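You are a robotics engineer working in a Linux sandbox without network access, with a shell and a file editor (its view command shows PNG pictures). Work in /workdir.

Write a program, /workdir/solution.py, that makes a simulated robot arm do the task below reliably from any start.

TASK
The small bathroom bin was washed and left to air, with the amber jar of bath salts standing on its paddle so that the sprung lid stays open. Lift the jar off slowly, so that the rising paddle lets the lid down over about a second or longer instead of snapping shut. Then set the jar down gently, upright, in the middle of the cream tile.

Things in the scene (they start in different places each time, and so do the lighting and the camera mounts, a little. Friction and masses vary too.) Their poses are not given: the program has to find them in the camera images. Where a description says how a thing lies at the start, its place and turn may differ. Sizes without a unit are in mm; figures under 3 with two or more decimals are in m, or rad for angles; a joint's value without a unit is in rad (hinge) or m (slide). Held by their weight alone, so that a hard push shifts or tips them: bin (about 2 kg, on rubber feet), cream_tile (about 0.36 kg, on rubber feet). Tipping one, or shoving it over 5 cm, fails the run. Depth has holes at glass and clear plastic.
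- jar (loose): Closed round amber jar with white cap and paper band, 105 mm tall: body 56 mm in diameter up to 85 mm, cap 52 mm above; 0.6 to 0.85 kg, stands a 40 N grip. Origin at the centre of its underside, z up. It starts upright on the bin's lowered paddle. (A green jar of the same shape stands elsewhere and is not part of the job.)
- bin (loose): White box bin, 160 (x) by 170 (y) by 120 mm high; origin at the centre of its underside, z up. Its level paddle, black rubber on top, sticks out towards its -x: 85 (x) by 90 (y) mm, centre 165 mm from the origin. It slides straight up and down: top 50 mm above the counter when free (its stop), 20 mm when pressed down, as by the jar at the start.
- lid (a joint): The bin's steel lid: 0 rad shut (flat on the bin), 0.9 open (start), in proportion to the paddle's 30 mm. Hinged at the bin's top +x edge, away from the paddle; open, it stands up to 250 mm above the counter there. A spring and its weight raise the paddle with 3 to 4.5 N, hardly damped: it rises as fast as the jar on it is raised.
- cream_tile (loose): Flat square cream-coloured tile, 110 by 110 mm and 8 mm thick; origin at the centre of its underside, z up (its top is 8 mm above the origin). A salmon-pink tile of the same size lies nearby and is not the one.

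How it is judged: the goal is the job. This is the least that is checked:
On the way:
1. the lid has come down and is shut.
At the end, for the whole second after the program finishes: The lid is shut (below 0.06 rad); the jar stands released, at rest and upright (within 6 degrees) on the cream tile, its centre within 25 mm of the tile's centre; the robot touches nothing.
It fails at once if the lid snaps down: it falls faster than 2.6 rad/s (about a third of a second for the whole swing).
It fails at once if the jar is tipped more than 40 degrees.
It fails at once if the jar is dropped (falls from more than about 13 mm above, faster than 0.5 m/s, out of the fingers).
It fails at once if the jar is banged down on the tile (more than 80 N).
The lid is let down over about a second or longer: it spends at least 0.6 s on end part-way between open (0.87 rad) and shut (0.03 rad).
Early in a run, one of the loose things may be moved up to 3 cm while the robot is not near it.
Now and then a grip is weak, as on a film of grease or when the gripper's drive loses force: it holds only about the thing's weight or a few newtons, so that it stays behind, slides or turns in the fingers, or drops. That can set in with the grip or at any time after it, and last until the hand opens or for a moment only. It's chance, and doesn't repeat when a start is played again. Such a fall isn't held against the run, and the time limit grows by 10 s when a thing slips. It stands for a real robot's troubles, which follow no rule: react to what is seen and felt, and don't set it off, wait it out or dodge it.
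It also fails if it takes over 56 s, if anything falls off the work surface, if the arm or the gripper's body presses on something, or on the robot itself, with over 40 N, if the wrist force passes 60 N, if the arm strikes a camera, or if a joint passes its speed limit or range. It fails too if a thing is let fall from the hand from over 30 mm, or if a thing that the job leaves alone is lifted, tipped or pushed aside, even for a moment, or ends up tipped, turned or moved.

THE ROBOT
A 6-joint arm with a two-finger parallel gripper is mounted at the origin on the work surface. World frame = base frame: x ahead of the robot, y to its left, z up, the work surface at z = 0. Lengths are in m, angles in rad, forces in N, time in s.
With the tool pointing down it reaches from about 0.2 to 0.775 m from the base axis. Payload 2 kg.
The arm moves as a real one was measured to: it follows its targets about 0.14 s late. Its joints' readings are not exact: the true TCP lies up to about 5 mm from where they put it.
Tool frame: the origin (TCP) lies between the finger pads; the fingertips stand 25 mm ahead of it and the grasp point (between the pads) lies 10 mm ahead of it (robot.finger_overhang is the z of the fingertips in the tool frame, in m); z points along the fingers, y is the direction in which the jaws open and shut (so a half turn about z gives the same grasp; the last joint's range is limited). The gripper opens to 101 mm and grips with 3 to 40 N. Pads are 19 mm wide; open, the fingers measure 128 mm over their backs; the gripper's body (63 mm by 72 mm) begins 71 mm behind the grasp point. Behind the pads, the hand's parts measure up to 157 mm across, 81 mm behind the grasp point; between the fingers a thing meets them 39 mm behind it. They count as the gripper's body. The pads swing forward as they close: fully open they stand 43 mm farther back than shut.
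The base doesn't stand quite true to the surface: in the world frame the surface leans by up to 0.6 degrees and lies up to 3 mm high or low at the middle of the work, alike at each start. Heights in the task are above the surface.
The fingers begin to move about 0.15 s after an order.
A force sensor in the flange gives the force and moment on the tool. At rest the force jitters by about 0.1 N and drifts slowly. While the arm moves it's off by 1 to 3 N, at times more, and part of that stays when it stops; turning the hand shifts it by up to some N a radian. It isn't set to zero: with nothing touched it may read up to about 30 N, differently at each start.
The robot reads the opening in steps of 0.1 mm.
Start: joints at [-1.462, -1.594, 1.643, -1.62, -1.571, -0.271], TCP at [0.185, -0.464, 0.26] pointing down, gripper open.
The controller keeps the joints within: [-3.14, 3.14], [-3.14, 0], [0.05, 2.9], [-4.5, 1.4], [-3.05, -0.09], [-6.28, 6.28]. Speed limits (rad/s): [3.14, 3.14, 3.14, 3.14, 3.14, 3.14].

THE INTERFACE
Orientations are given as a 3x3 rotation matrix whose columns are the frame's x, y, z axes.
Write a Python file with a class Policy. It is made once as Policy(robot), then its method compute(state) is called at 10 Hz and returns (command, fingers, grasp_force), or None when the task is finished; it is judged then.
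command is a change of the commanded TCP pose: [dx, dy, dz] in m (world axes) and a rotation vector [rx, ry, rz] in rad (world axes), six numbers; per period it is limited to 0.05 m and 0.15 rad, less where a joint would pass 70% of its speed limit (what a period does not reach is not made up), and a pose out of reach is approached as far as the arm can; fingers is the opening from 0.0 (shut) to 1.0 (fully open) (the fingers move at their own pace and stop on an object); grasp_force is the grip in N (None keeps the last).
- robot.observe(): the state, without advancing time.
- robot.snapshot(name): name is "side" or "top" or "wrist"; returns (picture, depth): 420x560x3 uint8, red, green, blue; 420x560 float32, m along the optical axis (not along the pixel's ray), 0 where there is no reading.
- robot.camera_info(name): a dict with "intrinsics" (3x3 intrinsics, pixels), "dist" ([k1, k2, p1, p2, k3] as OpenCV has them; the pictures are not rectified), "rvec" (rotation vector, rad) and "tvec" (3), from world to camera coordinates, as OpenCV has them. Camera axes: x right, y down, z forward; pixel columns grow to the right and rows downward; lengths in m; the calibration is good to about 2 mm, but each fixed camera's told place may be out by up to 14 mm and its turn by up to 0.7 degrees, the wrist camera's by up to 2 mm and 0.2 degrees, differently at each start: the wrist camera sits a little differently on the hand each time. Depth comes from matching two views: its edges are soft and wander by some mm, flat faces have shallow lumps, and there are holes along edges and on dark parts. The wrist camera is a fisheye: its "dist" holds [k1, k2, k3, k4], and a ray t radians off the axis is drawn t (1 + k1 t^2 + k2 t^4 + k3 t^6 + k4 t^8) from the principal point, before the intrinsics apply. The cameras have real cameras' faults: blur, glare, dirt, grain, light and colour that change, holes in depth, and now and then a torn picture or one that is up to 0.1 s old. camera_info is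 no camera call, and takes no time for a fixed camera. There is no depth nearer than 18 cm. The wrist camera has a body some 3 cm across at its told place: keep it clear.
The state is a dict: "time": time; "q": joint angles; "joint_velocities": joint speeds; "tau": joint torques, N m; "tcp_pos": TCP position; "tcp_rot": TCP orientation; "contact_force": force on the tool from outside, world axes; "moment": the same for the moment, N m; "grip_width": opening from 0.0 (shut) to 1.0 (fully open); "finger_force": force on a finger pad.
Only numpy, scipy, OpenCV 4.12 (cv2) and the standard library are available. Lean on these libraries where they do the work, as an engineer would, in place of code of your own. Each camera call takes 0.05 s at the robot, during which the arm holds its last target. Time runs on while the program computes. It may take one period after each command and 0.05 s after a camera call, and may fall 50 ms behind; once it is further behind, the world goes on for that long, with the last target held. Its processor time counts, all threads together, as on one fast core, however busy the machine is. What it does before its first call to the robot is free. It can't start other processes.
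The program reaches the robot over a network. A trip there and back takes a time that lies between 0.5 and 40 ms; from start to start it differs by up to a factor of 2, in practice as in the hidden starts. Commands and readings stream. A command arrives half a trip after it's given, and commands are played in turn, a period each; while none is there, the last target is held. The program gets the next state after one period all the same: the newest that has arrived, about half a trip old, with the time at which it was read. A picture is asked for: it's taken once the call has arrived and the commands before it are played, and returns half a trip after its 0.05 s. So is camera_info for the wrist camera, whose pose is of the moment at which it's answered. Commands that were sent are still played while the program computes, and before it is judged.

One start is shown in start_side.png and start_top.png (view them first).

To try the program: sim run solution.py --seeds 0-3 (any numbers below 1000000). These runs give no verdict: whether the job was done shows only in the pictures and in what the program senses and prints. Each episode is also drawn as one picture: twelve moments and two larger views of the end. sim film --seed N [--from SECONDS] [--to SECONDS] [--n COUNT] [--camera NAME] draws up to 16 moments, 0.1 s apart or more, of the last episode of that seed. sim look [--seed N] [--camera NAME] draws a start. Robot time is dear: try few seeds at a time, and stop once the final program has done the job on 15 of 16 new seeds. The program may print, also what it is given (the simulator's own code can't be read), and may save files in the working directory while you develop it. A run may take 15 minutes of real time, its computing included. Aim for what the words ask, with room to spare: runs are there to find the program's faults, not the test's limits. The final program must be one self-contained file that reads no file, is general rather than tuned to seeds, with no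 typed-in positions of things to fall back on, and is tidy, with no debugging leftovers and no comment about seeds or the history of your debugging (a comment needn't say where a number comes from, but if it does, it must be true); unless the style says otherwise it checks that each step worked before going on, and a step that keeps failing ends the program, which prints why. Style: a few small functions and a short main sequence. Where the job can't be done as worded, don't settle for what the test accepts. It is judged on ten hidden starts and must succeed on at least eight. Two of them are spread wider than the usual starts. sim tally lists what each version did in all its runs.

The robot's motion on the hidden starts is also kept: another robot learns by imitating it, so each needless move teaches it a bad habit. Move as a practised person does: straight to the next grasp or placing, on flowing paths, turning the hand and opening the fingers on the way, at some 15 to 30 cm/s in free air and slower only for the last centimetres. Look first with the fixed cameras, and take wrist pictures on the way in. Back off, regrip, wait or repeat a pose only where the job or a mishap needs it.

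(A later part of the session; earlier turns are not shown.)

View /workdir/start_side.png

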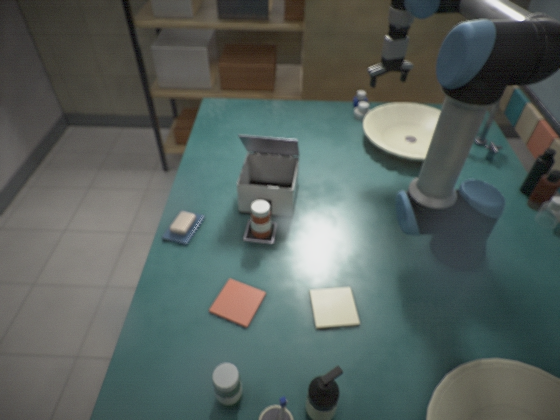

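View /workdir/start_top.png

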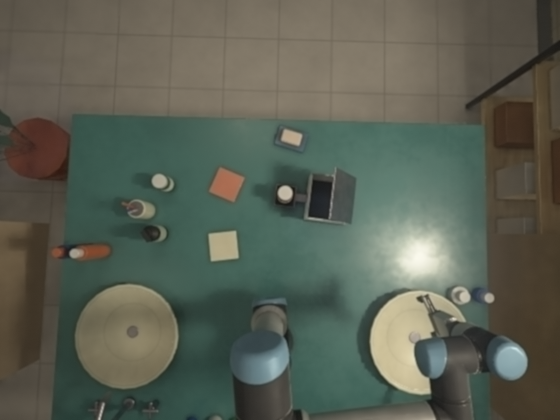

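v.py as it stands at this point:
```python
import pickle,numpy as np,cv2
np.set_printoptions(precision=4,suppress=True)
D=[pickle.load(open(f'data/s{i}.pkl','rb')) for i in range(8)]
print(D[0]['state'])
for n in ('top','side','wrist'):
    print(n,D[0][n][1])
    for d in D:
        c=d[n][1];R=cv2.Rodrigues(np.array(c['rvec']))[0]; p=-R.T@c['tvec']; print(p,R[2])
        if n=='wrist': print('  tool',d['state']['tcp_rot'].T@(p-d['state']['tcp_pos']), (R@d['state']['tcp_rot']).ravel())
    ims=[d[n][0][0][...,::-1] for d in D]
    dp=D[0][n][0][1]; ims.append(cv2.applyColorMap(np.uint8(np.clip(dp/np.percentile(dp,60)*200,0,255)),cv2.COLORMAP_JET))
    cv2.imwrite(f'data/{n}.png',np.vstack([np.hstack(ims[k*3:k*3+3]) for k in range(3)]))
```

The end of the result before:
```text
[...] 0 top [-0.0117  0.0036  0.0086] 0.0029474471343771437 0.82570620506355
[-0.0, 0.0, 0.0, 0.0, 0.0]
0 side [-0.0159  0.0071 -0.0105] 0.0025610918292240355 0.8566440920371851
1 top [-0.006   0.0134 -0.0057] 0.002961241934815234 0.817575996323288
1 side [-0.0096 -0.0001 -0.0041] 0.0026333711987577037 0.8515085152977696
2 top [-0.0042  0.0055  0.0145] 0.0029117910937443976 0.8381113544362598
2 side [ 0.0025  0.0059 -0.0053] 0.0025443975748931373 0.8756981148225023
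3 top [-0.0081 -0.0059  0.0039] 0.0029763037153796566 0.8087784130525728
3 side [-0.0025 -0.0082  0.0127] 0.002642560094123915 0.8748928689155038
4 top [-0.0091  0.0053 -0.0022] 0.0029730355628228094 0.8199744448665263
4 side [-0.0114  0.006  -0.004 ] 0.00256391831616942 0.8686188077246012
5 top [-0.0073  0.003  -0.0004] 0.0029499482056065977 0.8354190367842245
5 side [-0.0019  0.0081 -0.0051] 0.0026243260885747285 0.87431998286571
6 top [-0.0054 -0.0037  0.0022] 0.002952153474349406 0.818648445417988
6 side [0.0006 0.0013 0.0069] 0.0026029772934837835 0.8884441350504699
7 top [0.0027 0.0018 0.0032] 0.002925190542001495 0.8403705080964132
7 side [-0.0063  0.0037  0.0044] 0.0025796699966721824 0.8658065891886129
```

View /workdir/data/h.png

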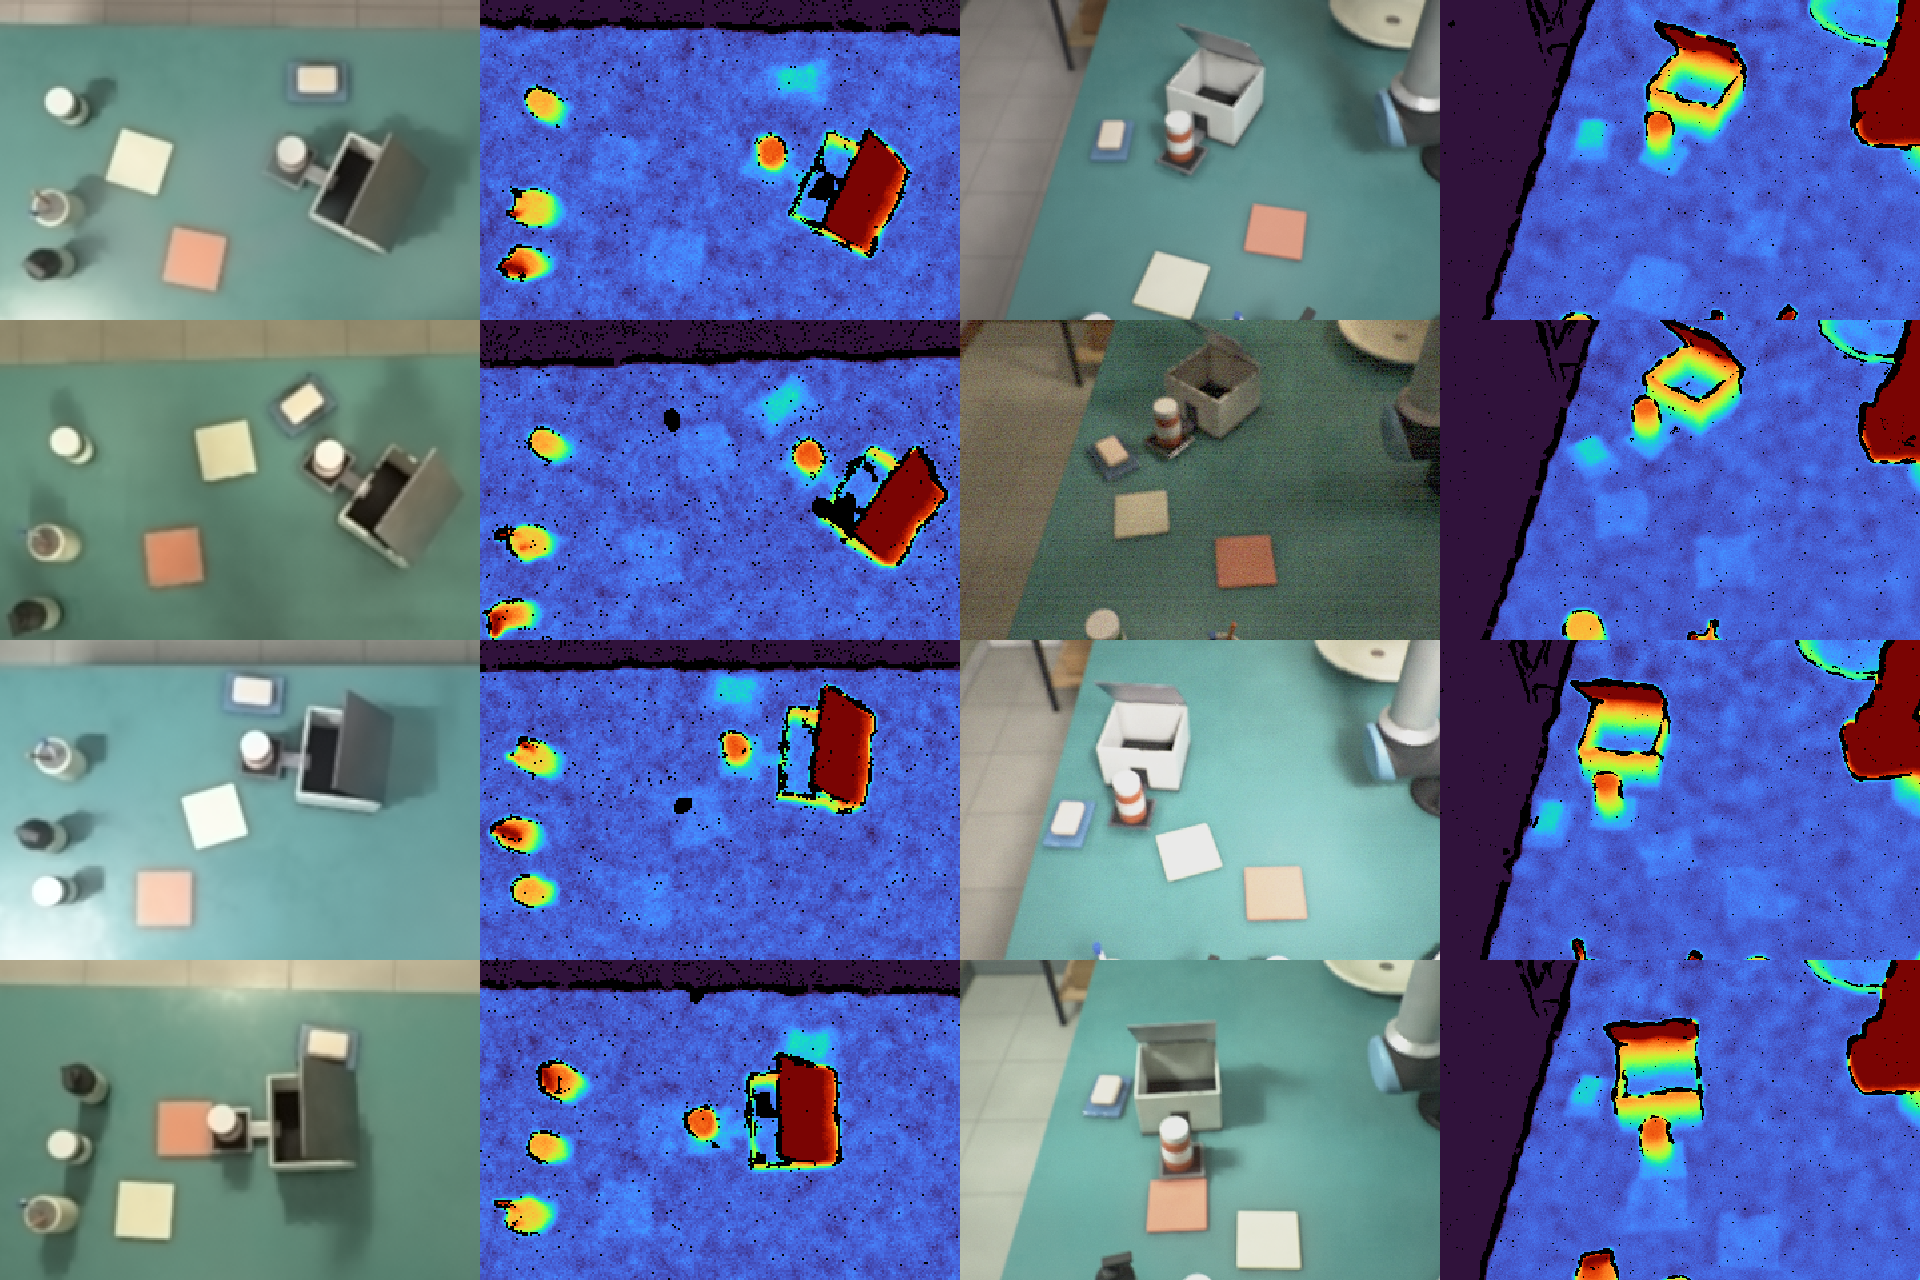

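```bash
cd /workdir; cat > solution.py <<'E'
"""Lift the amber jar slowly off the bin's paddle and stand it on the cream tile."""
import cv2
import numpy as np
from scipy import ndimage
from scipy.interpolate import BSpline
from scipy.spatial.transform import Rotation

# The things (m, rad).
JAR_HEIGHT, JAR_RADIUS, CAP_RADIUS = 0.105, 0.028, 0.026
PADDLE_DOWN, PADDLE_UP = 0.020, 0.050
HINGE_TO_PADDLE, BIN_HEIGHT, BIN_WIDTH = 0.245, 0.120, 0.170
LID_OPEN, LID_TOP = 0.9, 0.250
TILE_SIZE, TILE_TOP = 0.110, 0.008

UP = np.array([0.0, 0.0, 1.0])


class Failure(Exception):
    """A step could not be done; the message says why."""


def at(xy, z):
    return np.array([xy[0], xy[1], z])


def fit_plane(points, tolerances):
    """(a, b, c) of z = a x + b y + c, dropping outliers at each tolerance in turn."""
    basis, z = np.c_[points[:, :2], np.ones(len(points))], points[:, 2]
    plane = np.linalg.lstsq(basis, z, rcond=None)[0]
    for tolerance in tolerances:
        keep = np.abs(basis @ plane - z) < tolerance
        plane = np.linalg.lstsq(basis[keep], z[keep], rcond=None)[0]
    return plane


# ---------------------------------------------------------------- seeing

class Camera:
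    """A camera's lens, and its pose at the start."""

    def __init__(self, info, fisheye):
        self.fisheye = fisheye
        self.matrix, self.dist = np.array(info["intrinsics"]), np.array(info["dist"])
        self.rot = Rotation.from_rotvec(np.array(info["rvec"])).as_matrix().T
        self.pos = -self.rot @ info["tvec"]
        self.stride = 2 if fisheye else 1
        rows, cols = np.mgrid[0:420:self.stride, 0:560:self.stride].astype(float)
        undistort = cv2.fisheye.undistortPoints if fisheye else cv2.undistortPoints
        rays = undistort(np.dstack([cols, rows]).reshape(-1, 1, 2), self.matrix, self.dist)
        self.rays = np.c_[rays[:, 0], np.ones(len(rays))]

    def pixels(self, local):
        """Where points given in the camera's frame are drawn."""
        flat = local[:, None, :2] / np.maximum(local[:, None, 2:], 1e-3)
        if self.fisheye:
            return cv2.fisheye.distortPoints(flat, self.matrix, self.dist)
        return cv2.projectPoints(local, np.zeros(3), np.zeros(3), self.matrix, self.dist)[0]


class View:
    """A picture and its point cloud, with heights counted from the counter as seen in it."""

    def __init__(self, camera, picture, depth, pos, rot):
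        self.camera, self.picture = camera, cv2.medianBlur(picture, 3)
        depth = depth[::camera.stride, ::camera.stride].ravel()
        local = (camera.rays * depth[:, None])[(depth > 0) & (depth < 1.8)]
        sample = local[::11] @ rot.T + pos
        counter = sample[(np.abs(sample[:, 2]) < 0.04) & (sample[:, 0] > 0.25)]
        if camera.fisheye:
            counter = counter[np.linalg.norm(counter[:, :2] - pos[:2], axis=1) < 0.3]
        a, b, c = fit_plane(counter, (0.015, 0.008, 0.005, 0.004))
        self.floor = a * pos[0] + b * pos[1] + c
        self.pos = pos - self.floor * UP
        self.rot = rot if camera.fisheye else Rotation.from_rotvec([-b, a, 0]).as_matrix() @ rot
        self.points = local @ self.rot.T + self.pos

    def plan(self, grid, z):
        """The picture redrawn on a level grid at height z."""
        world = np.c_[grid.xy.reshape(-1, 2), np.full(grid.xy.size // 2, z)]
        pixels = self.camera.pixels((world - self.pos) @ self.rot).reshape(grid.xy.shape)
        return cv2.remap(self.picture, pixels.astype(np.float32), None, cv2.INTER_LINEAR,
                         borderMode=cv2.BORDER_REPLICATE).astype(np.float32)

    def between(self, low, high):
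        return self.points[(self.points[:, 2] > low) & (self.points[:, 2] < high)]


class Grid:
    """A square of cells on the counter: rows run along x, columns along y."""

    def __init__(self, centre, half, cell):
        steps = np.arange(-round(half / cell), round(half / cell) + 1) * cell
        self.xy = np.dstack(np.meshgrid(centre[0] + steps, centre[1] + steps, indexing="ij"))
        self.cell, self.size = cell, len(steps)

    def index(self, points):
        cells = np.rint((points[:, :2] - self.xy[0, 0]) / self.cell).astype(int)
        return tuple(np.clip(cells, 0, self.size - 1).T)

    def covered(self, points):
        """1 in the cells that the points cover, else 0."""
        mask = np.zeros((self.size, self.size), np.float32)
        mask[self.index(points)] = 1
        mask[[0, -1]] = mask[:, [0, -1]] = 0
        return cv2.morphologyEx(mask, cv2.MORPH_CLOSE, np.ones((3, 3)))

    def peak(self, score):
        index = np.unravel_index(score.argmax(), score.shape)
        return self.xy[index], score[index]

    def distance(self, xy):
        return np.linalg.norm(self.xy - xy[:2], axis=2)


WORKSPACE = Grid((0.45, 0.0), 0.65, 0.005)


def find_open_lid(view):
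    """(paddle centre, direction from the bin to the paddle), from the lid's slope; or None."""
    points = view.between(BIN_HEIGHT + 0.04, LID_TOP - 0.015)
    labels, count = ndimage.label(cv2.dilate(WORKSPACE.covered(points), np.ones((3, 3))))
    owner = labels[WORKSPACE.index(points)]
    for part in sorted((points[owner == n + 1] for n in range(count)), key=len, reverse=True):
        if len(part) < 100:
            break
        *slope, offset = fit_plane(part, (0.03, 0.015, 0.01))
        face = part[np.abs(part[:, :2] @ slope + offset - part[:, 2]) < 0.012]
        if abs(np.arctan(np.linalg.norm(slope)) - LID_OPEN) > 0.2 or len(face) < 0.5 * len(part):
            continue
        front = slope / np.linalg.norm(slope)
        across = np.array([-front[1], front[0]])
        edges = np.percentile(face[:, :2] @ across, [1, 99])
        if abs(np.ptp(edges) - BIN_WIDTH) < 0.04:
            hinge = np.median(face[:, :2] @ front - (face[:, 2] - BIN_HEIGHT) / np.tan(LID_OPEN))
            return (hinge + HINGE_TO_PADDLE) * front + edges.mean() * across, front
    return None


def square_scores(plan, cell, turns):
    """For each cell, how plainly a tile centred there stands out along its faintest side."""
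    size, red = len(plan), np.log(plan[..., 0] + 20)
    length, band = round(0.4 * TILE_SIZE / cell) * 2 + 1, max(1, round(0.004 / cell))
    half, best = round(TILE_SIZE / 2 / cell), np.zeros_like(red)
    for angle in np.arange(turns) * 90 / turns:
        turn = cv2.getRotationMatrix2D((size // 2, size // 2), angle, 1)
        turned = cv2.warpAffine(red, turn, red.shape, borderMode=cv2.BORDER_REPLICATE)
        sides = []
        for axis, box in enumerate([(length, 2 * band + 1), (2 * band + 1, length)]):
            strip = cv2.blur(turned, box)
            rise = np.roll(strip, -band, axis) - np.roll(strip, band, axis)
            sides += [np.roll(rise, half, axis), -np.roll(rise, -half, axis)]
        score = np.prod(np.maximum(sides, 0), axis=0) ** 0.25
        best = np.maximum(best, cv2.warpAffine(score, cv2.invertAffineTransform(turn), red.shape))
    return best


def find_tiles(view):
    """(contrast of the fainter tile, centre of the cream one): cream is the less red."""
    plan = view.plan(WORKSPACE, TILE_TOP)
    score = square_scores(plan, WORKSPACE.cell, 12)
    score[cv2.blur(WORKSPACE.covered(view.between(-0.005, 0.018)), (17, 17)) < 0.6] = 0
    tiles = []
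    for _ in range(3):
        centre, contrast = WORKSPACE.peak(score)
        distance = WORKSPACE.distance(centre)
        red, green, _ = np.median(plan[distance < 0.04], axis=0) + 1
        tiles.append((round(float(red / green),2), centre, round(float(contrast),2)))
        score[distance < 0.9 * TILE_SIZE] = 0
    return tiles


def find_cap(view, near, reach):
    """The middle of a cap-sized disc in the depth, within reach of the point near; or None."""
    grid = Grid(near, reach + 0.05, 0.004)
    points = view.between(near[2] - 0.02, near[2] + 0.02)
    radius = Grid((0, 0), 0.048, grid.cell).distance(np.zeros(2))
    disc, ring = radius < CAP_RADIUS - 0.003, (radius > CAP_RADIUS + 0.01) & (radius < 0.048)
    score = cv2.filter2D(grid.covered(points), -1, disc / disc.sum() - 2 * ring / ring.sum())
    centre, match = grid.peak(score * (grid.distance(near) < reach))
    if match < 0.5:
        return None
    distance = np.linalg.norm(points[:, :2] - centre, axis=1)
    return at(points[distance < CAP_RADIUS + 0.008].mean(axis=0),
              np.median(points[distance < CAP_RADIUS - 0.006, 2]))
E
cat > t1.py <<'E'
from solution import *
import pickle,time
np.set_printoptions(precision=4,suppress=True)
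for i in range(8):
    d=pickle.load(open(f'data/s{i}.pkl','rb'))
    for n in('top','side'):
        t=time.process_time()
        c=Camera(d[n][1],False);v=View(c,*d[n][0],c.pos,c.rot);t1=time.process_time()
        l=find_open_lid(v)
        if l is not None: L=l
        cap=find_cap(v,at(L[0],.125),.05);t2=time.process_time()
        print(i,n,l,cap);print('     ',find_tiles(v),np.array([t1-t,t2-t1,time.process_time()-t2]))
E
OMP_NUM_THREADS=1 python3 t1.py | sed 's/array//g'
```

```text
0 top (([ 0.622 , -0.0132]), ([0.4389, 0.8985])) [ 0.6275 -0.0105  0.1242]
      [(1.02, ([0.625, 0.305]), 0.34), (1.37, ([0.43 , 0.185]), 0.24), (0.82, ([ 0.645, -0.05 ]), 0.1)] [0.0814 0.0141 0.1104]
0 side (([ 0.6189, -0.0114]), ([0.4243, 0.9055])) [ 0.6196 -0.0022  0.1244]
      [(1.01, ([0.615, 0.3  ]), 0.43), (1.39, ([0.42, 0.18]), 0.37), (1.02, ([ 0.055, -0.48 ]), 0.21)] [0.0379 0.01   0.0991]
1 top (([0.6279, 0.0741]), ([-0.1641,  0.9864])) [0.6145 0.0814 0.1228]
      [(1.01, ([0.525, 0.24 ]), 0.33), (1.44, ([0.665, 0.275]), 0.28), (0.77, ([0.595, 0.03 ]), 0.11)] [0.054  0.0143 0.1211]
1 side (([0.6326, 0.0681]), ([-0.1582,  0.9874])) [0.6269 0.082  0.1263]
      [(1.0, ([0.53 , 0.235]), 0.41), (1.39, ([0.67 , 0.265]), 0.38), (1.0, ([ 0.12, -0.53]), 0.2)] [0.0344 0.016  0.0931]
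2 top (([ 0.6472, -0.0618]), ([0.2767, 0.961 ])) [ 0.6538 -0.0578  0.1248]
      [(1.04, ([0.565, 0.145]), 0.4), (1.52, ([0.395, 0.185]), 0.28), (0.76, ([ 0.685, -0.11 ]), 0.11)] [0.042  0.0081 0.0885]
2 side (([ 0.653 , -0.0548]), ([0.3159, 0.9488])) [ 0.6528 -0.0442  0.1221]
      [(1.0, ([0.56 , 0.155]), 0.44), (1.44, ([0.39, 0.19]), 0.42), (1.01, ([ 0.125, -0.53 ]), 0.13)] [0.0397 0.0118 0.0983]
3 top (([0.5344, 0.0079]), ([-0.4196,  0.9077])) [0.5342 0.0242 0.1247]
      [(1.03, ([0.42, 0.3 ]), 0.32), (1.37, ([0.65, 0.26]), 0.21), (1.19, ([ 0.555, -0.12 ]), 0.12)] [0.0574 0.0106 0.083 ]
3 side (([0.537 , 0.0362]), ([-0.3511,  0.9363])) [0.5256 0.0448 0.1258]
      [(1.07, ([0.42, 0.31]), 0.52), (1.57, ([0.645, 0.27 ]), 0.42), (1.08, ([ 0.03 , -0.465]), 0.12)] [0.0459 0.0102 0.0752]
4 top (([ 0.6616, -0.1026]), ([0.6205, 0.7842])) [ 0.6631 -0.0949  0.1227]
      [(1.03, ([0.7 , 0.11]), 0.39), (1.55, ([0.485, 0.22 ]), 0.3), (0.87, ([ 0.61, -0.11]), 0.11)] [0.0413 0.0099 0.0921]
4 side (([ 0.6812, -0.1068]), ([0.6129, 0.7902])) [ 0.6703 -0.0922  0.1233]
      [(1.6, ([0.49 , 0.215]), 0.42), (1.1, ([0.705, 0.11 ]), 0.4), (1.11, ([ 0.13 , -0.535]), 0.19)] [0.0458 0.0109 0.0931]
5 top (([0.7013, 0.0329]), ([0.1252, 0.9921])) [0.6997 0.0452 0.1224]
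      [(1.0, ([0.585, 0.14 ]), 0.32), (1.19, ([0.415, 0.24 ]), 0.2), (0.7, ([ 0.84 , -0.075]), 0.09)] [0.0483 0.0097 0.0963]
5 side (([0.705 , 0.0298]), ([0.1395, 0.9902])) [0.6997 0.0482 0.1263]
      [(1.08, ([0.41 , 0.235]), 0.26), (1.0, ([0.58 , 0.135]), 0.26), (1.02, ([ 0.05, -0.5 ]), 0.11)] [0.0373 0.009  0.0828]
6 top (([ 0.4819, -0.0706]), ([0.0338, 0.9994])) [ 0.4724 -0.057   0.1227]
      [(1.04, ([0.62, 0.14]), 0.42), (1.53, ([0.395, 0.29 ]), 0.3), (1.08, ([0.13 , 0.515]), 0.11)] [0.0509 0.0173 0.1065]
6 side (([ 0.4778, -0.0576]), ([0.0356, 0.9994])) [ 0.473  -0.0475  0.1226]
      [(1.39, ([0.395, 0.3  ]), 0.4), (1.0, ([0.62 , 0.145]), 0.37), (1.02, ([ 0.11 , -0.525]), 0.15)] [0.0503 0.0173 0.1032]
7 top (([0.5825, 0.1268]), ([-0.0682,  0.9977])) [0.5838 0.1374 0.1236]
      [(1.03, ([0.42, 0.3 ]), 0.43), (1.47, ([0.59 , 0.225]), 0.25), (0.83, ([0.62, 0.11]), 0.13)] [0.0394 0.0078 0.1036]
7 side (([0.6036, 0.1429]), ([-0.0495,  0.9988])) [0.6041 0.153  0.1236]
      [(1.0, ([0.435, 0.31 ]), 0.4), (1.26, ([0.6 , 0.24]), 0.36), (0.99, ([ 0.09, -0.48]), 0.12)] [0.069  0.0189 0.1179]
```

```bash
cd /workdir; python3 - <<'E'
s=open('solution.py').read()
a=s.index('def find_tiles'); b=s.index('def find_cap')
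s=s[:a]+'''def find_cream_tile(views):
    """The centre of the less red of the two tiles on the counter; or None."""
    plans = [view.plan(WORKSPACE, TILE_TOP) for view in views]
    scores = []
    for view, plan in zip(views, plans):
        flat = cv2.blur(WORKSPACE.covered(view.between(-0.005, 0.018)), (17, 17)) > 0.6
        amid_counter = cv2.blur(WORKSPACE.covered(view.between(-0.01, 0.002)), (41, 41)) > 0.25
        scores.append(square_scores(plan, WORKSPACE.cell, 12) * flat * amid_counter)
    joint = sum(cv2.dilate(score, np.ones((5, 5))) for score in scores)
    tiles = []
    for _ in range(2):
        centre, contrast = WORKSPACE.peak(joint)
        if contrast < MIN_CONTRAST:
            return None
        distance = WORKSPACE.distance(centre)
        places, weights = zip(*(WORKSPACE.peak(score * (distance < 0.04)) for score in scores))
        colours = [np.median(plan[distance < 0.03], axis=0) + 1 for plan in plans]
        red, green, _ = np.average(colours, axis=0, weights=weights)
        tiles.append((red / green, np.average(places, axis=0, weights=weights)))
        joint[distance < 0.9 * TILE_SIZE] = 0
    return min(tiles, key=lambda tile: tile[0])[1]


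def refine_tile(view, near):
    """The centre of the tile whose outline lies around the point near; or None."""
    grid = Grid(near, 0.15, 0.002)
    score = square_scores(view.plan(grid, TILE_TOP), grid.cell, 15)
    centre, contrast = grid.peak(score * (grid.distance(near) < 0.06))
    return centre if contrast > MIN_CONTRAST else None


'''+s[b:]
s=s.replace("UP = np","MIN_CONTRAST = 0.15\nPERIOD=0.1\nUP = np",1)
open('solution.py','w').write(s)
open('try1.py','w').write(s+'''
import pickle
class Policy:
    def __init__(s, robot):
        s.r=robot; s.g=s.job(); s.log=[]; s.pics=[]; s.f=1.0; s.F=40; s.tag='start'
    def compute(s, st):
        s.st=st
        o=next(s.g,None)
        s.log.append((s.tag,st,s.pos.copy()))
        if o is None: pickle.dump((s.log,s.pics),open('/workdir/data/try.pkl','wb'))
        return o
    def step(s,p,yaw=None):
        yaw=s.yaw if yaw is None else yaw
        c=[*(p-s.pos),0,0,yaw-s.yaw]; s.pos,s.yaw=p.copy(),yaw
        return c,s.f,s.F
    def look(s,n):
        b=s.st; pic=s.r.snapshot(n); a=s.r.observe(); c=s.c[n]
        pos,rot=c.pos,c.rot
        if n=='wrist':
            k=np.clip(1-0.05/(a['time']-b['time']),0,1)
            rot=a['tcp_rot']@s.s0['tcp_rot'].T
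            pos=b['tcp_pos']*(1-k)+a['tcp_pos']*k+rot@(c.pos-s.s0['tcp_pos']); rot=rot@c.rot
        s.pics.append((s.tag,n,pic,s.info[n],pos,rot,b,a))
        return View(c,*pic,pos,rot)
    def path(s,pts,v,acc=0.5):
        pts=np.array([s.pos,*pts]);k=min(2,len(pts)-1)
        cur=BSpline(np.r_[[0]*k,np.linspace(0,1,len(pts)-k+1),[1]*k],pts,k)(np.linspace(0,1,200))
        arc=np.r_[0,np.cumsum(np.linalg.norm(np.diff(cur,axis=0),axis=1))];d=u=0
        while d<arc[-1]:
            u=min(v,u+acc*.1,np.sqrt(.3*(arc[-1]-d))+.005);d=min(arc[-1],d+u*.1)
            yield np.array([np.interp(d,arc,c) for c in cur.T]),d/arc[-1]
    def job(s):
        s.s0=s.st; s.pos=s.st['tcp_pos'].copy(); s.yaw=y0=np.arctan2(s.st['tcp_rot'][1,0],s.st['tcp_rot'][0,0])
        s.info={n:s.r.camera_info(n) for n in('top','side','wrist')}
        s.c={n:Camera(i,n=='wrist') for n,i in s.info.items()}
        V=[s.look('top'),s.look('side')]
        pad,front=find_open_lid(V[0]); jar=np.mean([find_cap(v,at(pad,.125),.05) for v in V],axis=0); tile=find_cream_tile(V)
        print(jar,tile)
        y1=np.arctan2(front[1],front[0])-.7
        goal=at(jar,.105);g0=goal.copy();off=np.zeros(3); way=jar[:2]-s.pos[:2];u=way/np.linalg.norm(way)
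        marks=[.23,.18,.13,.08,.05]; s.tag='reach'
        for p,fr in s.path([at(s.pos[:2]+.1*u,.29),at(jar[:2]-.24*u,.29),at(jar,.29),at(jar,.11),goal],.28):
            off+=.4*(goal-g0-off); k=min(1,fr/.75)
            yield s.step(p+off,y0+(y1-y0)*k)
            if marks and np.linalg.norm(s.pos-goal)<marks[0]:
                marks.pop(0); v=s.look('wrist'); c=find_cap(v,at(goal,.125),.06); print(s.pos.round(3),c,v.floor,refine_tile(v,tile))
                if c is not None: goal=at(c,.105+v.floor)
        s.tag='rest'
        for _ in range(5): yield s.step(s.pos)
        print(s.look('wrist').floor)
        s.f=0;s.tag='grip'
        for _ in range(14): yield s.step(s.pos)
        s.look('wrist');s.tag='lift'; z0=s.pos[2]
        for p,_ in s.path([s.pos+.044*UP],.018): yield s.step(p)
        s.look('wrist');s.look('side');s.look('top');s.tag='carry';marks=[.2,.15,.1]
        goal=at(tile,z0-.012+.015);g0=goal.copy();off=np.zeros(3)
        for p,fr in s.path([at(tile,s.pos[2]),goal],.2):
            off+=.4*(goal-g0-off)
            yield s.step(p+off)
            if marks and np.linalg.norm(s.pos-goal)<marks[0]:
                marks.pop(0); v=s.look('wrist'); c=refine_tile(v,tile);print(c,v.floor)
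                if c is not None: goal=at(c,goal[2])
        s.tag='down';ref=None
        for i in range(30):
            yield s.step(s.pos-.001*UP)
            if i==3: ref=s.st['contact_force'][2]
            if ref is not None and s.st['contact_force'][2]>ref+4: break
        s.tag='hold'
        for _ in range(4): yield s.step(s.pos)
        s.f=1;s.tag='open'
        for _ in range(8): yield s.step(s.pos)
        s.tag='up'
        for p,_ in s.path([s.pos+.09*UP],.2): yield s.step(p)
        for _ in range(3): yield s.step(s.pos)
        v=s.look('wrist');s.look('side');s.look('top');print(find_cap(v,at(tile,.113),.05),refine_tile(v,tile),v.floor)
''')
E
sim run try1.py --seeds 0; cp data/try.pkl data/try0.pkl
cat > lg.py <<'E'
import pickle,sys,numpy as np,cv2
np.set_printoptions(precision=1,suppress=True,linewidth=200)
log,pics=pickle.load(open(sys.argv[1],'rb'))
t0,t1=(float(sys.argv[2]),float(sys.argv[3])) if len(sys.argv)>2 else (0,99)
f0=log[0][1]['contact_force'];m0=log[0][1]['moment']
for tag,st,p in log:
  if t0<=st['time']<=t1: print(f"{st['time']:.2f} {tag:6s}",p*1e3,st['tcp_pos']*1e3,st['contact_force']-f0,f"{st['grip_width']*101:.1f} {st['finger_force']:.1f}")
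ims=[cv2.putText(p[2][0][...,::-1].copy(),f"{p[0]} {p[7]['time']:.1f}",(5,20),0,.7,(0,255,255),2) for p in pics[2:]]
ims+=[ims[0]*0]*(-len(ims)%4)
cv2.imwrite('data/m.jpg',cv2.resize(np.vstack([np.hstack(ims[k:k+4]) for k in range(0,len(ims),4)]),None,fx=.75,fy=.75,interpolation=cv2.INTER_AREA))
E
python3 lg.py data/try0.pkl
```

View /workdir/data/m.jpg

```text
seed 0: ran (16.71 s, 0.24 s of it while the program computed)
  peaks (forces smoothed over 0.04 s; joint_speed as a share of its limit): {'wrist_N': 8.52, 'joint_speed': 0.2}
  printed:
    [ 0.62254487 -0.00867383  0.12381816] [0.61939335 0.30219667]
    [ 0.546 -0.089  0.29 ] [ 0.60663183 -0.00463203  0.1263965 ] -0.0026663369852751653 [0.58539335 0.32019667]
    [ 0.586 -0.03   0.269] [ 0.61081393 -0.00411802  0.1261063 ] -0.0027069245541415784 [0.59339335 0.31619667]
    [ 0.61  -0.005  0.214] [ 0.61262515 -0.00343842  0.12589044] -0.002874642699101853 [0.60139335 0.31419667]
    [ 0.612 -0.004  0.178] [ 0.61316053 -0.00355188  0.12600043] -0.0027017352710916346 [0.60339335 0.29619667]
    [ 0.613 -0.004  0.148] [ 0.61357871 -0.0035637   0.12590277] -0.002513181183214719 [0.60339335 0.29619667]
    -0.002192874319728727
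    [0.60139335 0.29619667] -0.002189386525127581
    [0.60139335 0.29219667] -0.002005502962140803
    [0.60139335 0.29219667] -0.001972727324488819
    [0.60193789 0.2905101  0.11457684] [0.59939335 0.29019667] -0.002110900163259189
seed 0 drawn, picture: /workdir/pics/film_9_0.png
1 run
0.00 reach  [ 188.7 -460.9  261.4] [ 185.4 -464.3  260. ] [0. 0. 0.] 101.0 0.0
0.47 reach  [ 195.3 -453.9  264.1] [ 185.7 -464.   260.1] [-0.7 -0.3 -0.2] 101.0 0.0
0.57 reach  [ 205.4 -443.4  267.8] [ 188.2 -461.4  261.1] [-0.8 -0.5 -1.1] 101.0 0.0
0.67 reach  [ 218.9 -429.4  272.2] [ 193.7 -455.7  263.3] [-1.4 -0.2  0. ] 101.0 0.0
0.77 reach  [ 235.9 -411.7  276.9] [ 202.7 -446.5  266.6] [-2.7 -0.7  0.6] 101.0 0.0
0.87 reach  [ 255.1 -391.7  281.1] [ 215.1 -433.8  270.7] [-2.3 -0.9 -0.9] 101.0 0.0
0.97 reach  [ 274.3 -371.6  284.4] [ 230.8 -417.6  275.2] [-3.4 -1.  -0.8] 101.0 0.0
1.07 reach  [ 293.6 -351.5  286.9] [ 249.  -398.9  279.5] [-3.3  0.9  0.1] 101.0 0.0
1.17 reach  [ 313.  -331.3  288.6] [ 268.  -379.2  283.1] [-3.6 -0.1 -0.6] 101.0 0.0
1.27 reach  [ 332.4 -311.1  289.6] [ 287.2 -359.2  285.9] [-4.8  0.  -0.3] 101.0 0.0
1.37 reach  [ 351.7 -290.9  290. ] [ 306.5 -339.   287.9] [-5.8  1.3 -0.6] 101.0 0.0
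1.47 reach  [ 371.1 -270.7  290. ] [ 325.9 -318.8  289.1] [-6.1 -0.6 -0.1] 101.0 0.0
1.57 reach  [ 390.5 -250.5  290. ] [ 345.2 -298.7  289.8] [-7.5 -1.  -0.1] 101.0 0.0
1.67 reach  [ 409.9 -230.3  290. ] [ 364.6 -278.5  290. ] [-7.1 -1.7 -0. ] 101.0 0.0
1.77 reach  [ 429.3 -210.1  290. ] [ 383.9 -258.3  290.1] [-8.5 -0.9 -0.8] 101.0 0.0
1.87 reach  [ 448.7 -189.9  290. ] [ 403.3 -238.2  290.1] [-8.5 -2.3 -0.1] 101.0 0.0
1.97 reach  [ 468.  -169.7  290. ] [ 422.6 -218.   290.1] [-8.7 -3.5 -0.2] 101.0 0.0
2.07 reach  [ 487.4 -149.5  290. ] [ 442.  -197.8  290.1] [-9.9 -4.2 -0.6] 101.0 0.0
2.17 reach  [ 506.8 -129.3  290. ] [ 461.4 -177.6  290.1] [-11.2  -4.1  -0.5] 101.0 0.0
2.27 reach  [ 526.2 -109.1  290. ] [ 480.7 -157.4  290.2] [-11.4  -4.4   0.6] 101.0 0.0
2.37 reach  [545.6 -88.9 289.9] [ 500.1 -137.2  290.2] [-12.2  -5.3  -0.6] 101.0 0.0
2.47 reach  [558.5 -67.2 286.4] [ 519.5 -117.   290.2] [-11.7  -5.8   0. ] 101.0 0.0
2.62 reach  [572.7 -47.4 279.7] [543.2 -91.1 289.6] [-12.2  -8.5   0. ] 101.0 0.0
2.73 reach  [586.1 -30.5 268.6] [554.8 -74.1 287.1] [-12.3  -7.5  -0.9] 101.0 0.0
2.83 reach  [598.5 -17.3 252.7] [568.1 -55.1 281.5] [-12.7  -7.9   0.8] 101.0 0.0
2.98 reach  [606.3  -9.1 233.6] [584.8 -32.8 269. ] [-13.   -9.4   1.2] 101.0 0.0
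3.08 reach  [609.9  -5.2 213.8] [594.7 -22.1 257.1] [-12.  -8.   1.] 101.0 0.0
3.18 reach  [611.4  -4.  195. ] [603.1 -13.  240. ] [-12.3  -8.8   0.1] 101.0 0.0
3.34 reach  [611.9  -3.8 177.7] [609.2  -6.1 215.7] [-12.4  -9.1   0.8] 101.0 0.0
3.44 reach  [612.4  -3.7 162.2] [611.   -4.7 200.8] [-12.5  -8.5   0.9] 101.0 0.0
3.60 reach  [612.7  -3.6 148.3] [611.9  -3.9 179.5] [-12.9  -8.7   0.1] 101.0 0.0
3.70 reach  [613.1  -3.6 136.1] [612.5  -3.8 167.1] [-12.5  -8.8   0.5] 101.0 0.0
3.86 reach  [613.3  -3.6 125.6] [612.7  -3.7 149.8] [-12.5  -8.9   0.9] 101.0 0.0
3.96 reach  [613.4  -3.6 116.8] [613.1  -3.7 140.1] [-12.5  -8.5   0.4] 101.0 0.0
4.06 reach  [613.5  -3.6 109.8] [613.3  -3.6 129.6] [-12.3  -8.6   0.7] 101.0 0.0
4.16 reach  [613.5  -3.6 104.6] [613.4  -3.6 120.3] [-12.3  -9.7  -0. ] 101.0 0.0
4.26 reach  [613.5  -3.6 102.5] [613.4  -3.6 112.7] [-11.8  -9.3   0.2] 101.0 0.0
4.36 rest   [613.5  -3.6 102.5] [613.4  -3.6 107. ] [-12.6  -8.7  -0.7] 101.0 0.0
4.46 rest   [613.5  -3.6 102.5] [613.4  -3.6 103.7] [-12.2  -8.7  -0.1] 101.0 0.0
4.56 rest   [613.5  -3.6 102.5] [613.5  -3.6 102.7] [-12.1  -8.4   0.2] 101.0 0.0
4.66 rest   [613.5  -3.6 102.5] [613.5  -3.6 102.5] [-12.4  -8.8   0.6] 101.0 0.0
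4.76 rest   [613.5  -3.6 102.5] [613.5  -3.6 102.5] [-12.5  -8.7   0.1] 101.0 0.0
4.86 grip   [613.5  -3.6 102.5] [613.5  -3.6 102.5] [-12.7  -8.7   0.2] 101.0 0.0
5.02 grip   [613.5  -3.6 102.5] [613.6  -3.6 102.5] [-12.7  -8.8   0.5] 101.0 0.0
5.12 grip   [613.5  -3.6 102.5] [613.6  -3.6 102.5] [-12.6  -8.7   0.4] 98.9 0.0
5.22 grip   [613.5  -3.6 102.5] [613.6  -3.6 102.5] [-12.5  -8.8   0.6] 91.0 0.0
5.32 grip   [613.5  -3.6 102.5] [613.5  -3.6 102.5] [-12.8  -8.8   0.4] 79.8 0.0
5.42 grip   [613.5  -3.6 102.5] [613.6  -3.5 102.5] [-12.5  -8.7   0.2] 65.6 0.0
5.52 grip   [613.5  -3.6 102.5] [613.8  -3.4 103. ] [-14.4  -7.    9.1] 54.1 44.5
5.62 grip   [613.5  -3.6 102.5] [613.7  -3.5 103.1] [-15.   -7.6   7.9] 54.1 44.3
5.72 grip   [613.5  -3.6 102.5] [613.7  -3.5 103.1] [-14.9  -7.3   7.1] 54.1 44.3
5.82 grip   [613.5  -3.6 102.5] [613.8  -3.5 103.1] [-14.3  -7.5   7.3] 54.1 44.3
5.92 grip   [613.5  -3.6 102.5] [613.7  -3.5 103.1] [-14.4  -7.6   7.2] 54.1 44.3
6.02 grip   [613.5  -3.6 102.5] [613.7  -3.5 103.1] [-14.7  -7.5   7.2] 54.1 44.3
6.12 grip   [613.5  -3.6 102.5] [613.7  -3.5 103.1] [-14.6  -7.8   7.2] 54.1 44.3
6.22 grip   [613.5  -3.6 102.5] [613.7  -3.5 103.1] [-14.8  -7.7   7.3] 54.1 44.3
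6.32 lift   [613.5  -3.6 104.3] [613.8  -3.5 103.1] [-14.5  -7.9   7.1] 54.1 44.3
6.47 lift   [613.5  -3.6 106.1] [613.7  -3.5 103.2] [-14.3  -7.7   4.8] 54.1 44.1
6.58 lift   [613.5  -3.6 107.9] [613.5  -3.6 103.8] [-11.6  -9.   -3.5] 54.1 43.4
6.67 lift   [613.5  -3.6 109.7] [613.5  -3.6 105.3] [-11.5  -8.7  -2.9] 54.1 43.4
6.78 lift   [613.5  -3.6 111.5] [613.5  -3.6 107. ] [-11.5  -9.   -3.4] 54.1 43.4
6.88 lift   [613.5  -3.6 113.3] [613.5  -3.6 108.8] [-11.4  -8.9  -3.5] 54.1 43.4
6.97 lift   [613.5  -3.6 115.1] [613.5  -3.6 110.6] [-11.5  -8.7  -3.4] 54.1 43.4
7.08 lift   [613.5  -3.6 116.9] [613.5  -3.5 112.4] [-11.5  -8.8  -3.6] 54.1 43.4
7.17 lift   [613.5  -3.6 118.7] [613.5  -3.6 114.2] [-11.7  -8.4  -3.8] 54.1 43.4
7.28 lift   [613.5  -3.6 120.5] [613.5  -3.6 116. ] [-11.2  -8.7  -4.2] 54.1 43.4
7.38 lift   [613.5  -3.6 122.3] [613.4  -3.6 117.7] [-10.8  -8.9  -4. ] 54.1 43.4
7.47 lift   [613.5  -3.6 124.1] [613.4  -3.6 119.5] [-11.2  -8.9  -4.3] 54.1 43.4
7.58 lift   [613.5  -3.6 125.9] [613.5  -3.6 121.4] [-11.2  -8.6  -4.2] 54.1 43.4
7.67 lift   [613.5  -3.6 127.7] [613.5  -3.6 123.2] [-11.5  -8.7  -4.1] 54.1 43.4
7.78 lift   [613.5  -3.6 129.5] [613.4  -3.6 124.9] [-11.3  -8.5  -4.3] 54.1 43.4
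7.88 lift   [613.5  -3.6 131.3] [613.4  -3.6 126.7] [-11.3  -8.4  -4.5] 54.1 43.4
7.97 lift   [613.5  -3.6 133.1] [613.4  -3.6 128.5] [-11.8  -9.1  -4.5] 54.1 43.4
8.07 lift   [613.5  -3.6 134.9] [613.4  -3.6 130.3] [-11.2  -8.3  -4.5] 54.1 43.4
8.18 lift   [613.5  -3.6 136.7] [613.4  -3.6 132.1] [-11.6  -8.6  -4.5] 54.1 43.3
8.28 lift   [613.5  -3.6 138.5] [613.3  -3.6 133.8] [-12.3  -8.3  -7.3] 54.1 42.9
8.38 lift   [613.5  -3.6 140.3] [613.1  -3.5 135.3] [-12.4  -8.9  -8.1] 54.1 43.1
8.47 lift   [613.5  -3.6 142.1] [613.1  -3.5 137.1] [-12.5  -8.8  -7.2] 54.1 43.1
8.57 lift   [613.5  -3.6 143.9] [613.1  -3.5 138.9] [-12.5  -8.8  -7.8] 54.1 43.1
8.68 lift   [613.5  -3.6 145.7] [613.1  -3.5 140.7] [-12.6  -8.9  -7.9] 54.1 43.1
8.78 lift   [613.5  -3.6 146.5] [613.1  -3.5 142.5] [-11.6  -8.7  -7.8] 54.1 43.1
8.88 carry  [613.6   1.4 146.5] [613.2  -3.5 144.2] [-12.5  -8.8  -7.9] 54.1 43.1
9.15 carry  [613.8  11.4 146.5] [613.1  -3.  145.7] [-12.5  -9.6  -7.5] 54.1 43.1
9.25 carry  [614.1  26.4 146.4] [613.2   0.6 145.7] [-12.6  -9.9  -7. ] 54.1 43.1
9.35 carry  [614.5  46.4 146.2] [613.4   8.9 145.7] [-11.9 -10.1  -7.5] 54.1 43.1
9.45 carry  [614.9  66.4 145.9] [613.8  22.1 145.7] [-12.4 -10.   -6.9] 54.1 43.1
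9.55 carry  [615.3  86.4 145.4] [614.1  39.9 145.5] [-12.4  -9.2  -7.4] 54.1 43.1
9.65 carry  [615.6 106.4 144.8] [614.5  59.3 145.2] [-12.1 -10.1  -6.8] 54.1 43.1
9.75 carry  [608.8 124.  144.1] [614.9  79.2 144.9] [-12.8  -9.7  -7.2] 54.1 43.1
9.91 carry  [604.9 142.5 143.1] [614.6 104.2 144.1] [-11.7  -9.9  -7.3] 54.1 43.1
10.01 carry  [602.7 161.6 141.9] [610.6 118.7 143.4] [-13.1  -9.   -8. ] 54.1 43.0
10.11 carry  [601.5 179.4 140.4] [606.4 136.2 142.7] [-12.8  -9.3  -7.1] 54.1 43.1
10.27 carry  [601.  198.  138.6] [602.8 159.7 141.3] [-13.  -10.1  -7.5] 54.1 43.1
10.37 carry  [600.7 215.5 136.4] [601.7 174.  140.1] [-12.8 -10.1  -7.4] 54.1 43.0
10.53 carry  [600.7 231.6 134. ] [600.7 196.2 137.9] [-12.7 -10.4  -6.9] 54.1 43.1
10.62 carry  [600.8 246.2 131.2] [600.6 210.  136.2] [-12.1  -9.7  -6.8] 54.1 43.1
10.72 carry  [600.9 259.1 128.1] [600.5 225.6 134. ] [-12.4  -9.3  -6.9] 54.1 43.1
10.82 carry  [601.1 270.3 124.5] [600.5 240.6 131.4] [-12.7  -9.6  -7.2] 54.1 43.1
10.93 carry  [601.2 279.5 120.5] [600.6 254.  128.4] [-12.5  -9.2  -7.7] 54.1 43.1
11.03 carry  [601.3 286.5 115.9] [600.7 265.8 124.9] [-12.4  -9.   -6.7] 54.1 43.1
11.12 carry  [601.4 290.8 111. ] [600.8 275.7 121.1] [-12.8  -8.9  -7. ] 54.1 43.1
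11.22 carry  [601.4 292.2 106.6] [600.9 283.4 116.7] [-12.3  -8.4  -7. ] 54.1 43.1
11.32 carry  [601.4 292.2 105.5] [600.9 288.5 112. ] [-13.2  -8.5  -7.3] 54.1 43.1
11.43 down   [601.4 292.2 104.5] [600.9 291.1 107.7] [-12.2  -8.9  -8. ] 54.1 43.1
11.53 down   [601.4 292.2 103.5] [600.9 291.9 105.4] [-12.5  -8.8  -7.3] 54.1 43.1
11.62 down   [601.4 292.2 102.5] [600.9 292.1 104.1] [-12.7  -8.7  -6.6] 54.1 43.1
11.72 down   [601.4 292.2 101.5] [600.9 292.1 103. ] [-12.4  -8.8  -6.6] 54.1 43.1
11.82 down   [601.4 292.2 100.5] [600.9 292.1 102. ] [-12.2  -8.7  -6.6] 54.1 43.1
11.93 down   [601.4 292.2  99.5] [600.9 292.1 101. ] [-12.4  -8.9  -6.8] 54.1 43.1
12.03 down   [601.4 292.2  98.5] [600.9 292.1 100. ] [-12.4  -9.1  -7.4] 54.1 43.1
12.12 down   [601.4 292.2  97.5] [600.9 292.1  99. ] [-12.1  -8.9  -6.9] 54.1 43.1
12.22 down   [601.4 292.2  96.5] [601.  292.1  98. ] [-12.7  -8.2  -7. ] 54.1 43.1
12.32 down   [601.4 292.2  95.5] [600.9 292.1  97. ] [-12.7  -8.2  -7. ] 54.1 43.1
12.43 down   [601.4 292.2  94.5] [601.  292.1  96. ] [-12.5  -8.2  -7.3] 54.1 43.1
12.53 down   [601.4 292.2  93.5] [601.  292.1  95. ] [-12.4  -8.4  -7.1] 54.1 43.1
12.62 down   [601.4 292.2  92.5] [600.9 292.1  94. ] [-12.3  -8.5  -6.9] 54.1 43.1
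12.72 hold   [601.4 292.2  92.5] [601.1 292.2  93.3] [-12.3  -8.2  -0.8] 54.1 43.6
12.82 hold   [601.4 292.2  92.5] [601.5 292.2  93.1] [-12.6  -9.2   4.3] 54.1 44.1
12.93 hold   [601.4 292.2  92.5] [601.6 292.1  93.1] [-13.2  -9.6   5.4] 54.1 44.3
13.03 hold   [601.4 292.2  92.5] [601.6 292.2  93. ] [-13.2 -10.    5.5] 54.1 44.3
13.12 open   [601.4 292.2  92.5] [601.6 292.2  93. ] [-13.2  -9.9   5.7] 54.1 44.3
13.22 open   [601.4 292.2  92.5] [601.7 292.2  93. ] [-13.4 -10.1   5.7] 54.1 44.3
13.32 open   [601.4 292.2  92.5] [601.4 292.1  92.6] [-12.8  -8.9   0.1] 58.2 0.0
13.43 open   [601.4 292.2  92.5] [601.4 292.2  92.5] [-12.6  -8.6   0.7] 70.7 0.0
13.53 open   [601.4 292.2  92.5] [601.4 292.2  92.5] [-12.4  -8.8   0.6] 83.3 0.0
13.62 open   [601.4 292.2  92.5] [601.4 292.2  92.5] [-12.7  -8.6   0.3] 93.6 0.0
13.72 open   [601.4 292.2  92.5] [601.4 292.2  92.5] [-13.1  -8.8   0.5] 100.4 0.0
13.82 open   [601.4 292.2  92.5] [601.4 292.2  92.5] [-12.5  -8.5   0.5] 101.0 0.0
13.93 up     [601.4 292.2  97.5] [601.4 292.2  92.5] [-12.4  -8.7   0.7] 101.0 0.0
14.03 up     [601.4 292.2 107.5] [601.3 292.2  92.9] [-12.6  -8.6  -0.3] 101.0 0.0
14.12 up     [601.4 292.2 122.5] [601.3 292.2  96.5] [-12.5  -8.4  -0.9] 101.0 0.0
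14.22 up     [601.4 292.2 136.4] [601.3 292.2 104.8] [-12.4  -8.1  -1.1] 101.0 0.0
14.32 up     [601.4 292.2 148.7] [601.4 292.2 117.5] [-12.2  -8.4  -0.9] 101.0 0.0
14.43 up     [601.4 292.2 159.2] [601.6 292.2 131.3] [-12.7  -8.8  -0.7] 101.0 0.0
14.53 up     [601.4 292.2 168.1] [601.6 292.2 144. ] [-12.5  -8.5   0.2] 101.0 0.0
14.62 up     [601.4 292.2 175.1] [601.6 292.2 155.1] [-12.5  -9.1  -0.6] 101.0 0.0
14.72 up     [601.4 292.2 180.3] [601.6 292.2 164.6] [-12.6  -9.1  -0.2] 101.0 0.0
14.82 up     [601.4 292.2 182.5] [601.5 292.2 172.2] [-12.7  -8.5  -0. ] 101.0 0.0
14.93 up     [601.4 292.2 182.5] [601.5 292.2 178. ] [-12.1  -9.   -0.6] 101.0 0.0
15.03 up     [601.4 292.2 182.5] [601.5 292.2 181.2] [-12.7  -8.8  -0.2] 101.0 0.0
15.12 up     [601.4 292.2 182.5] [601.5 292.2 182.3] [-12.8  -8.6  -0.2] 101.0 0.0
15.22 up     [601.4 292.2 182.5] [601.5 292.2 182.4] [-12.7  -8.6   0.1] 101.0 0.0
```

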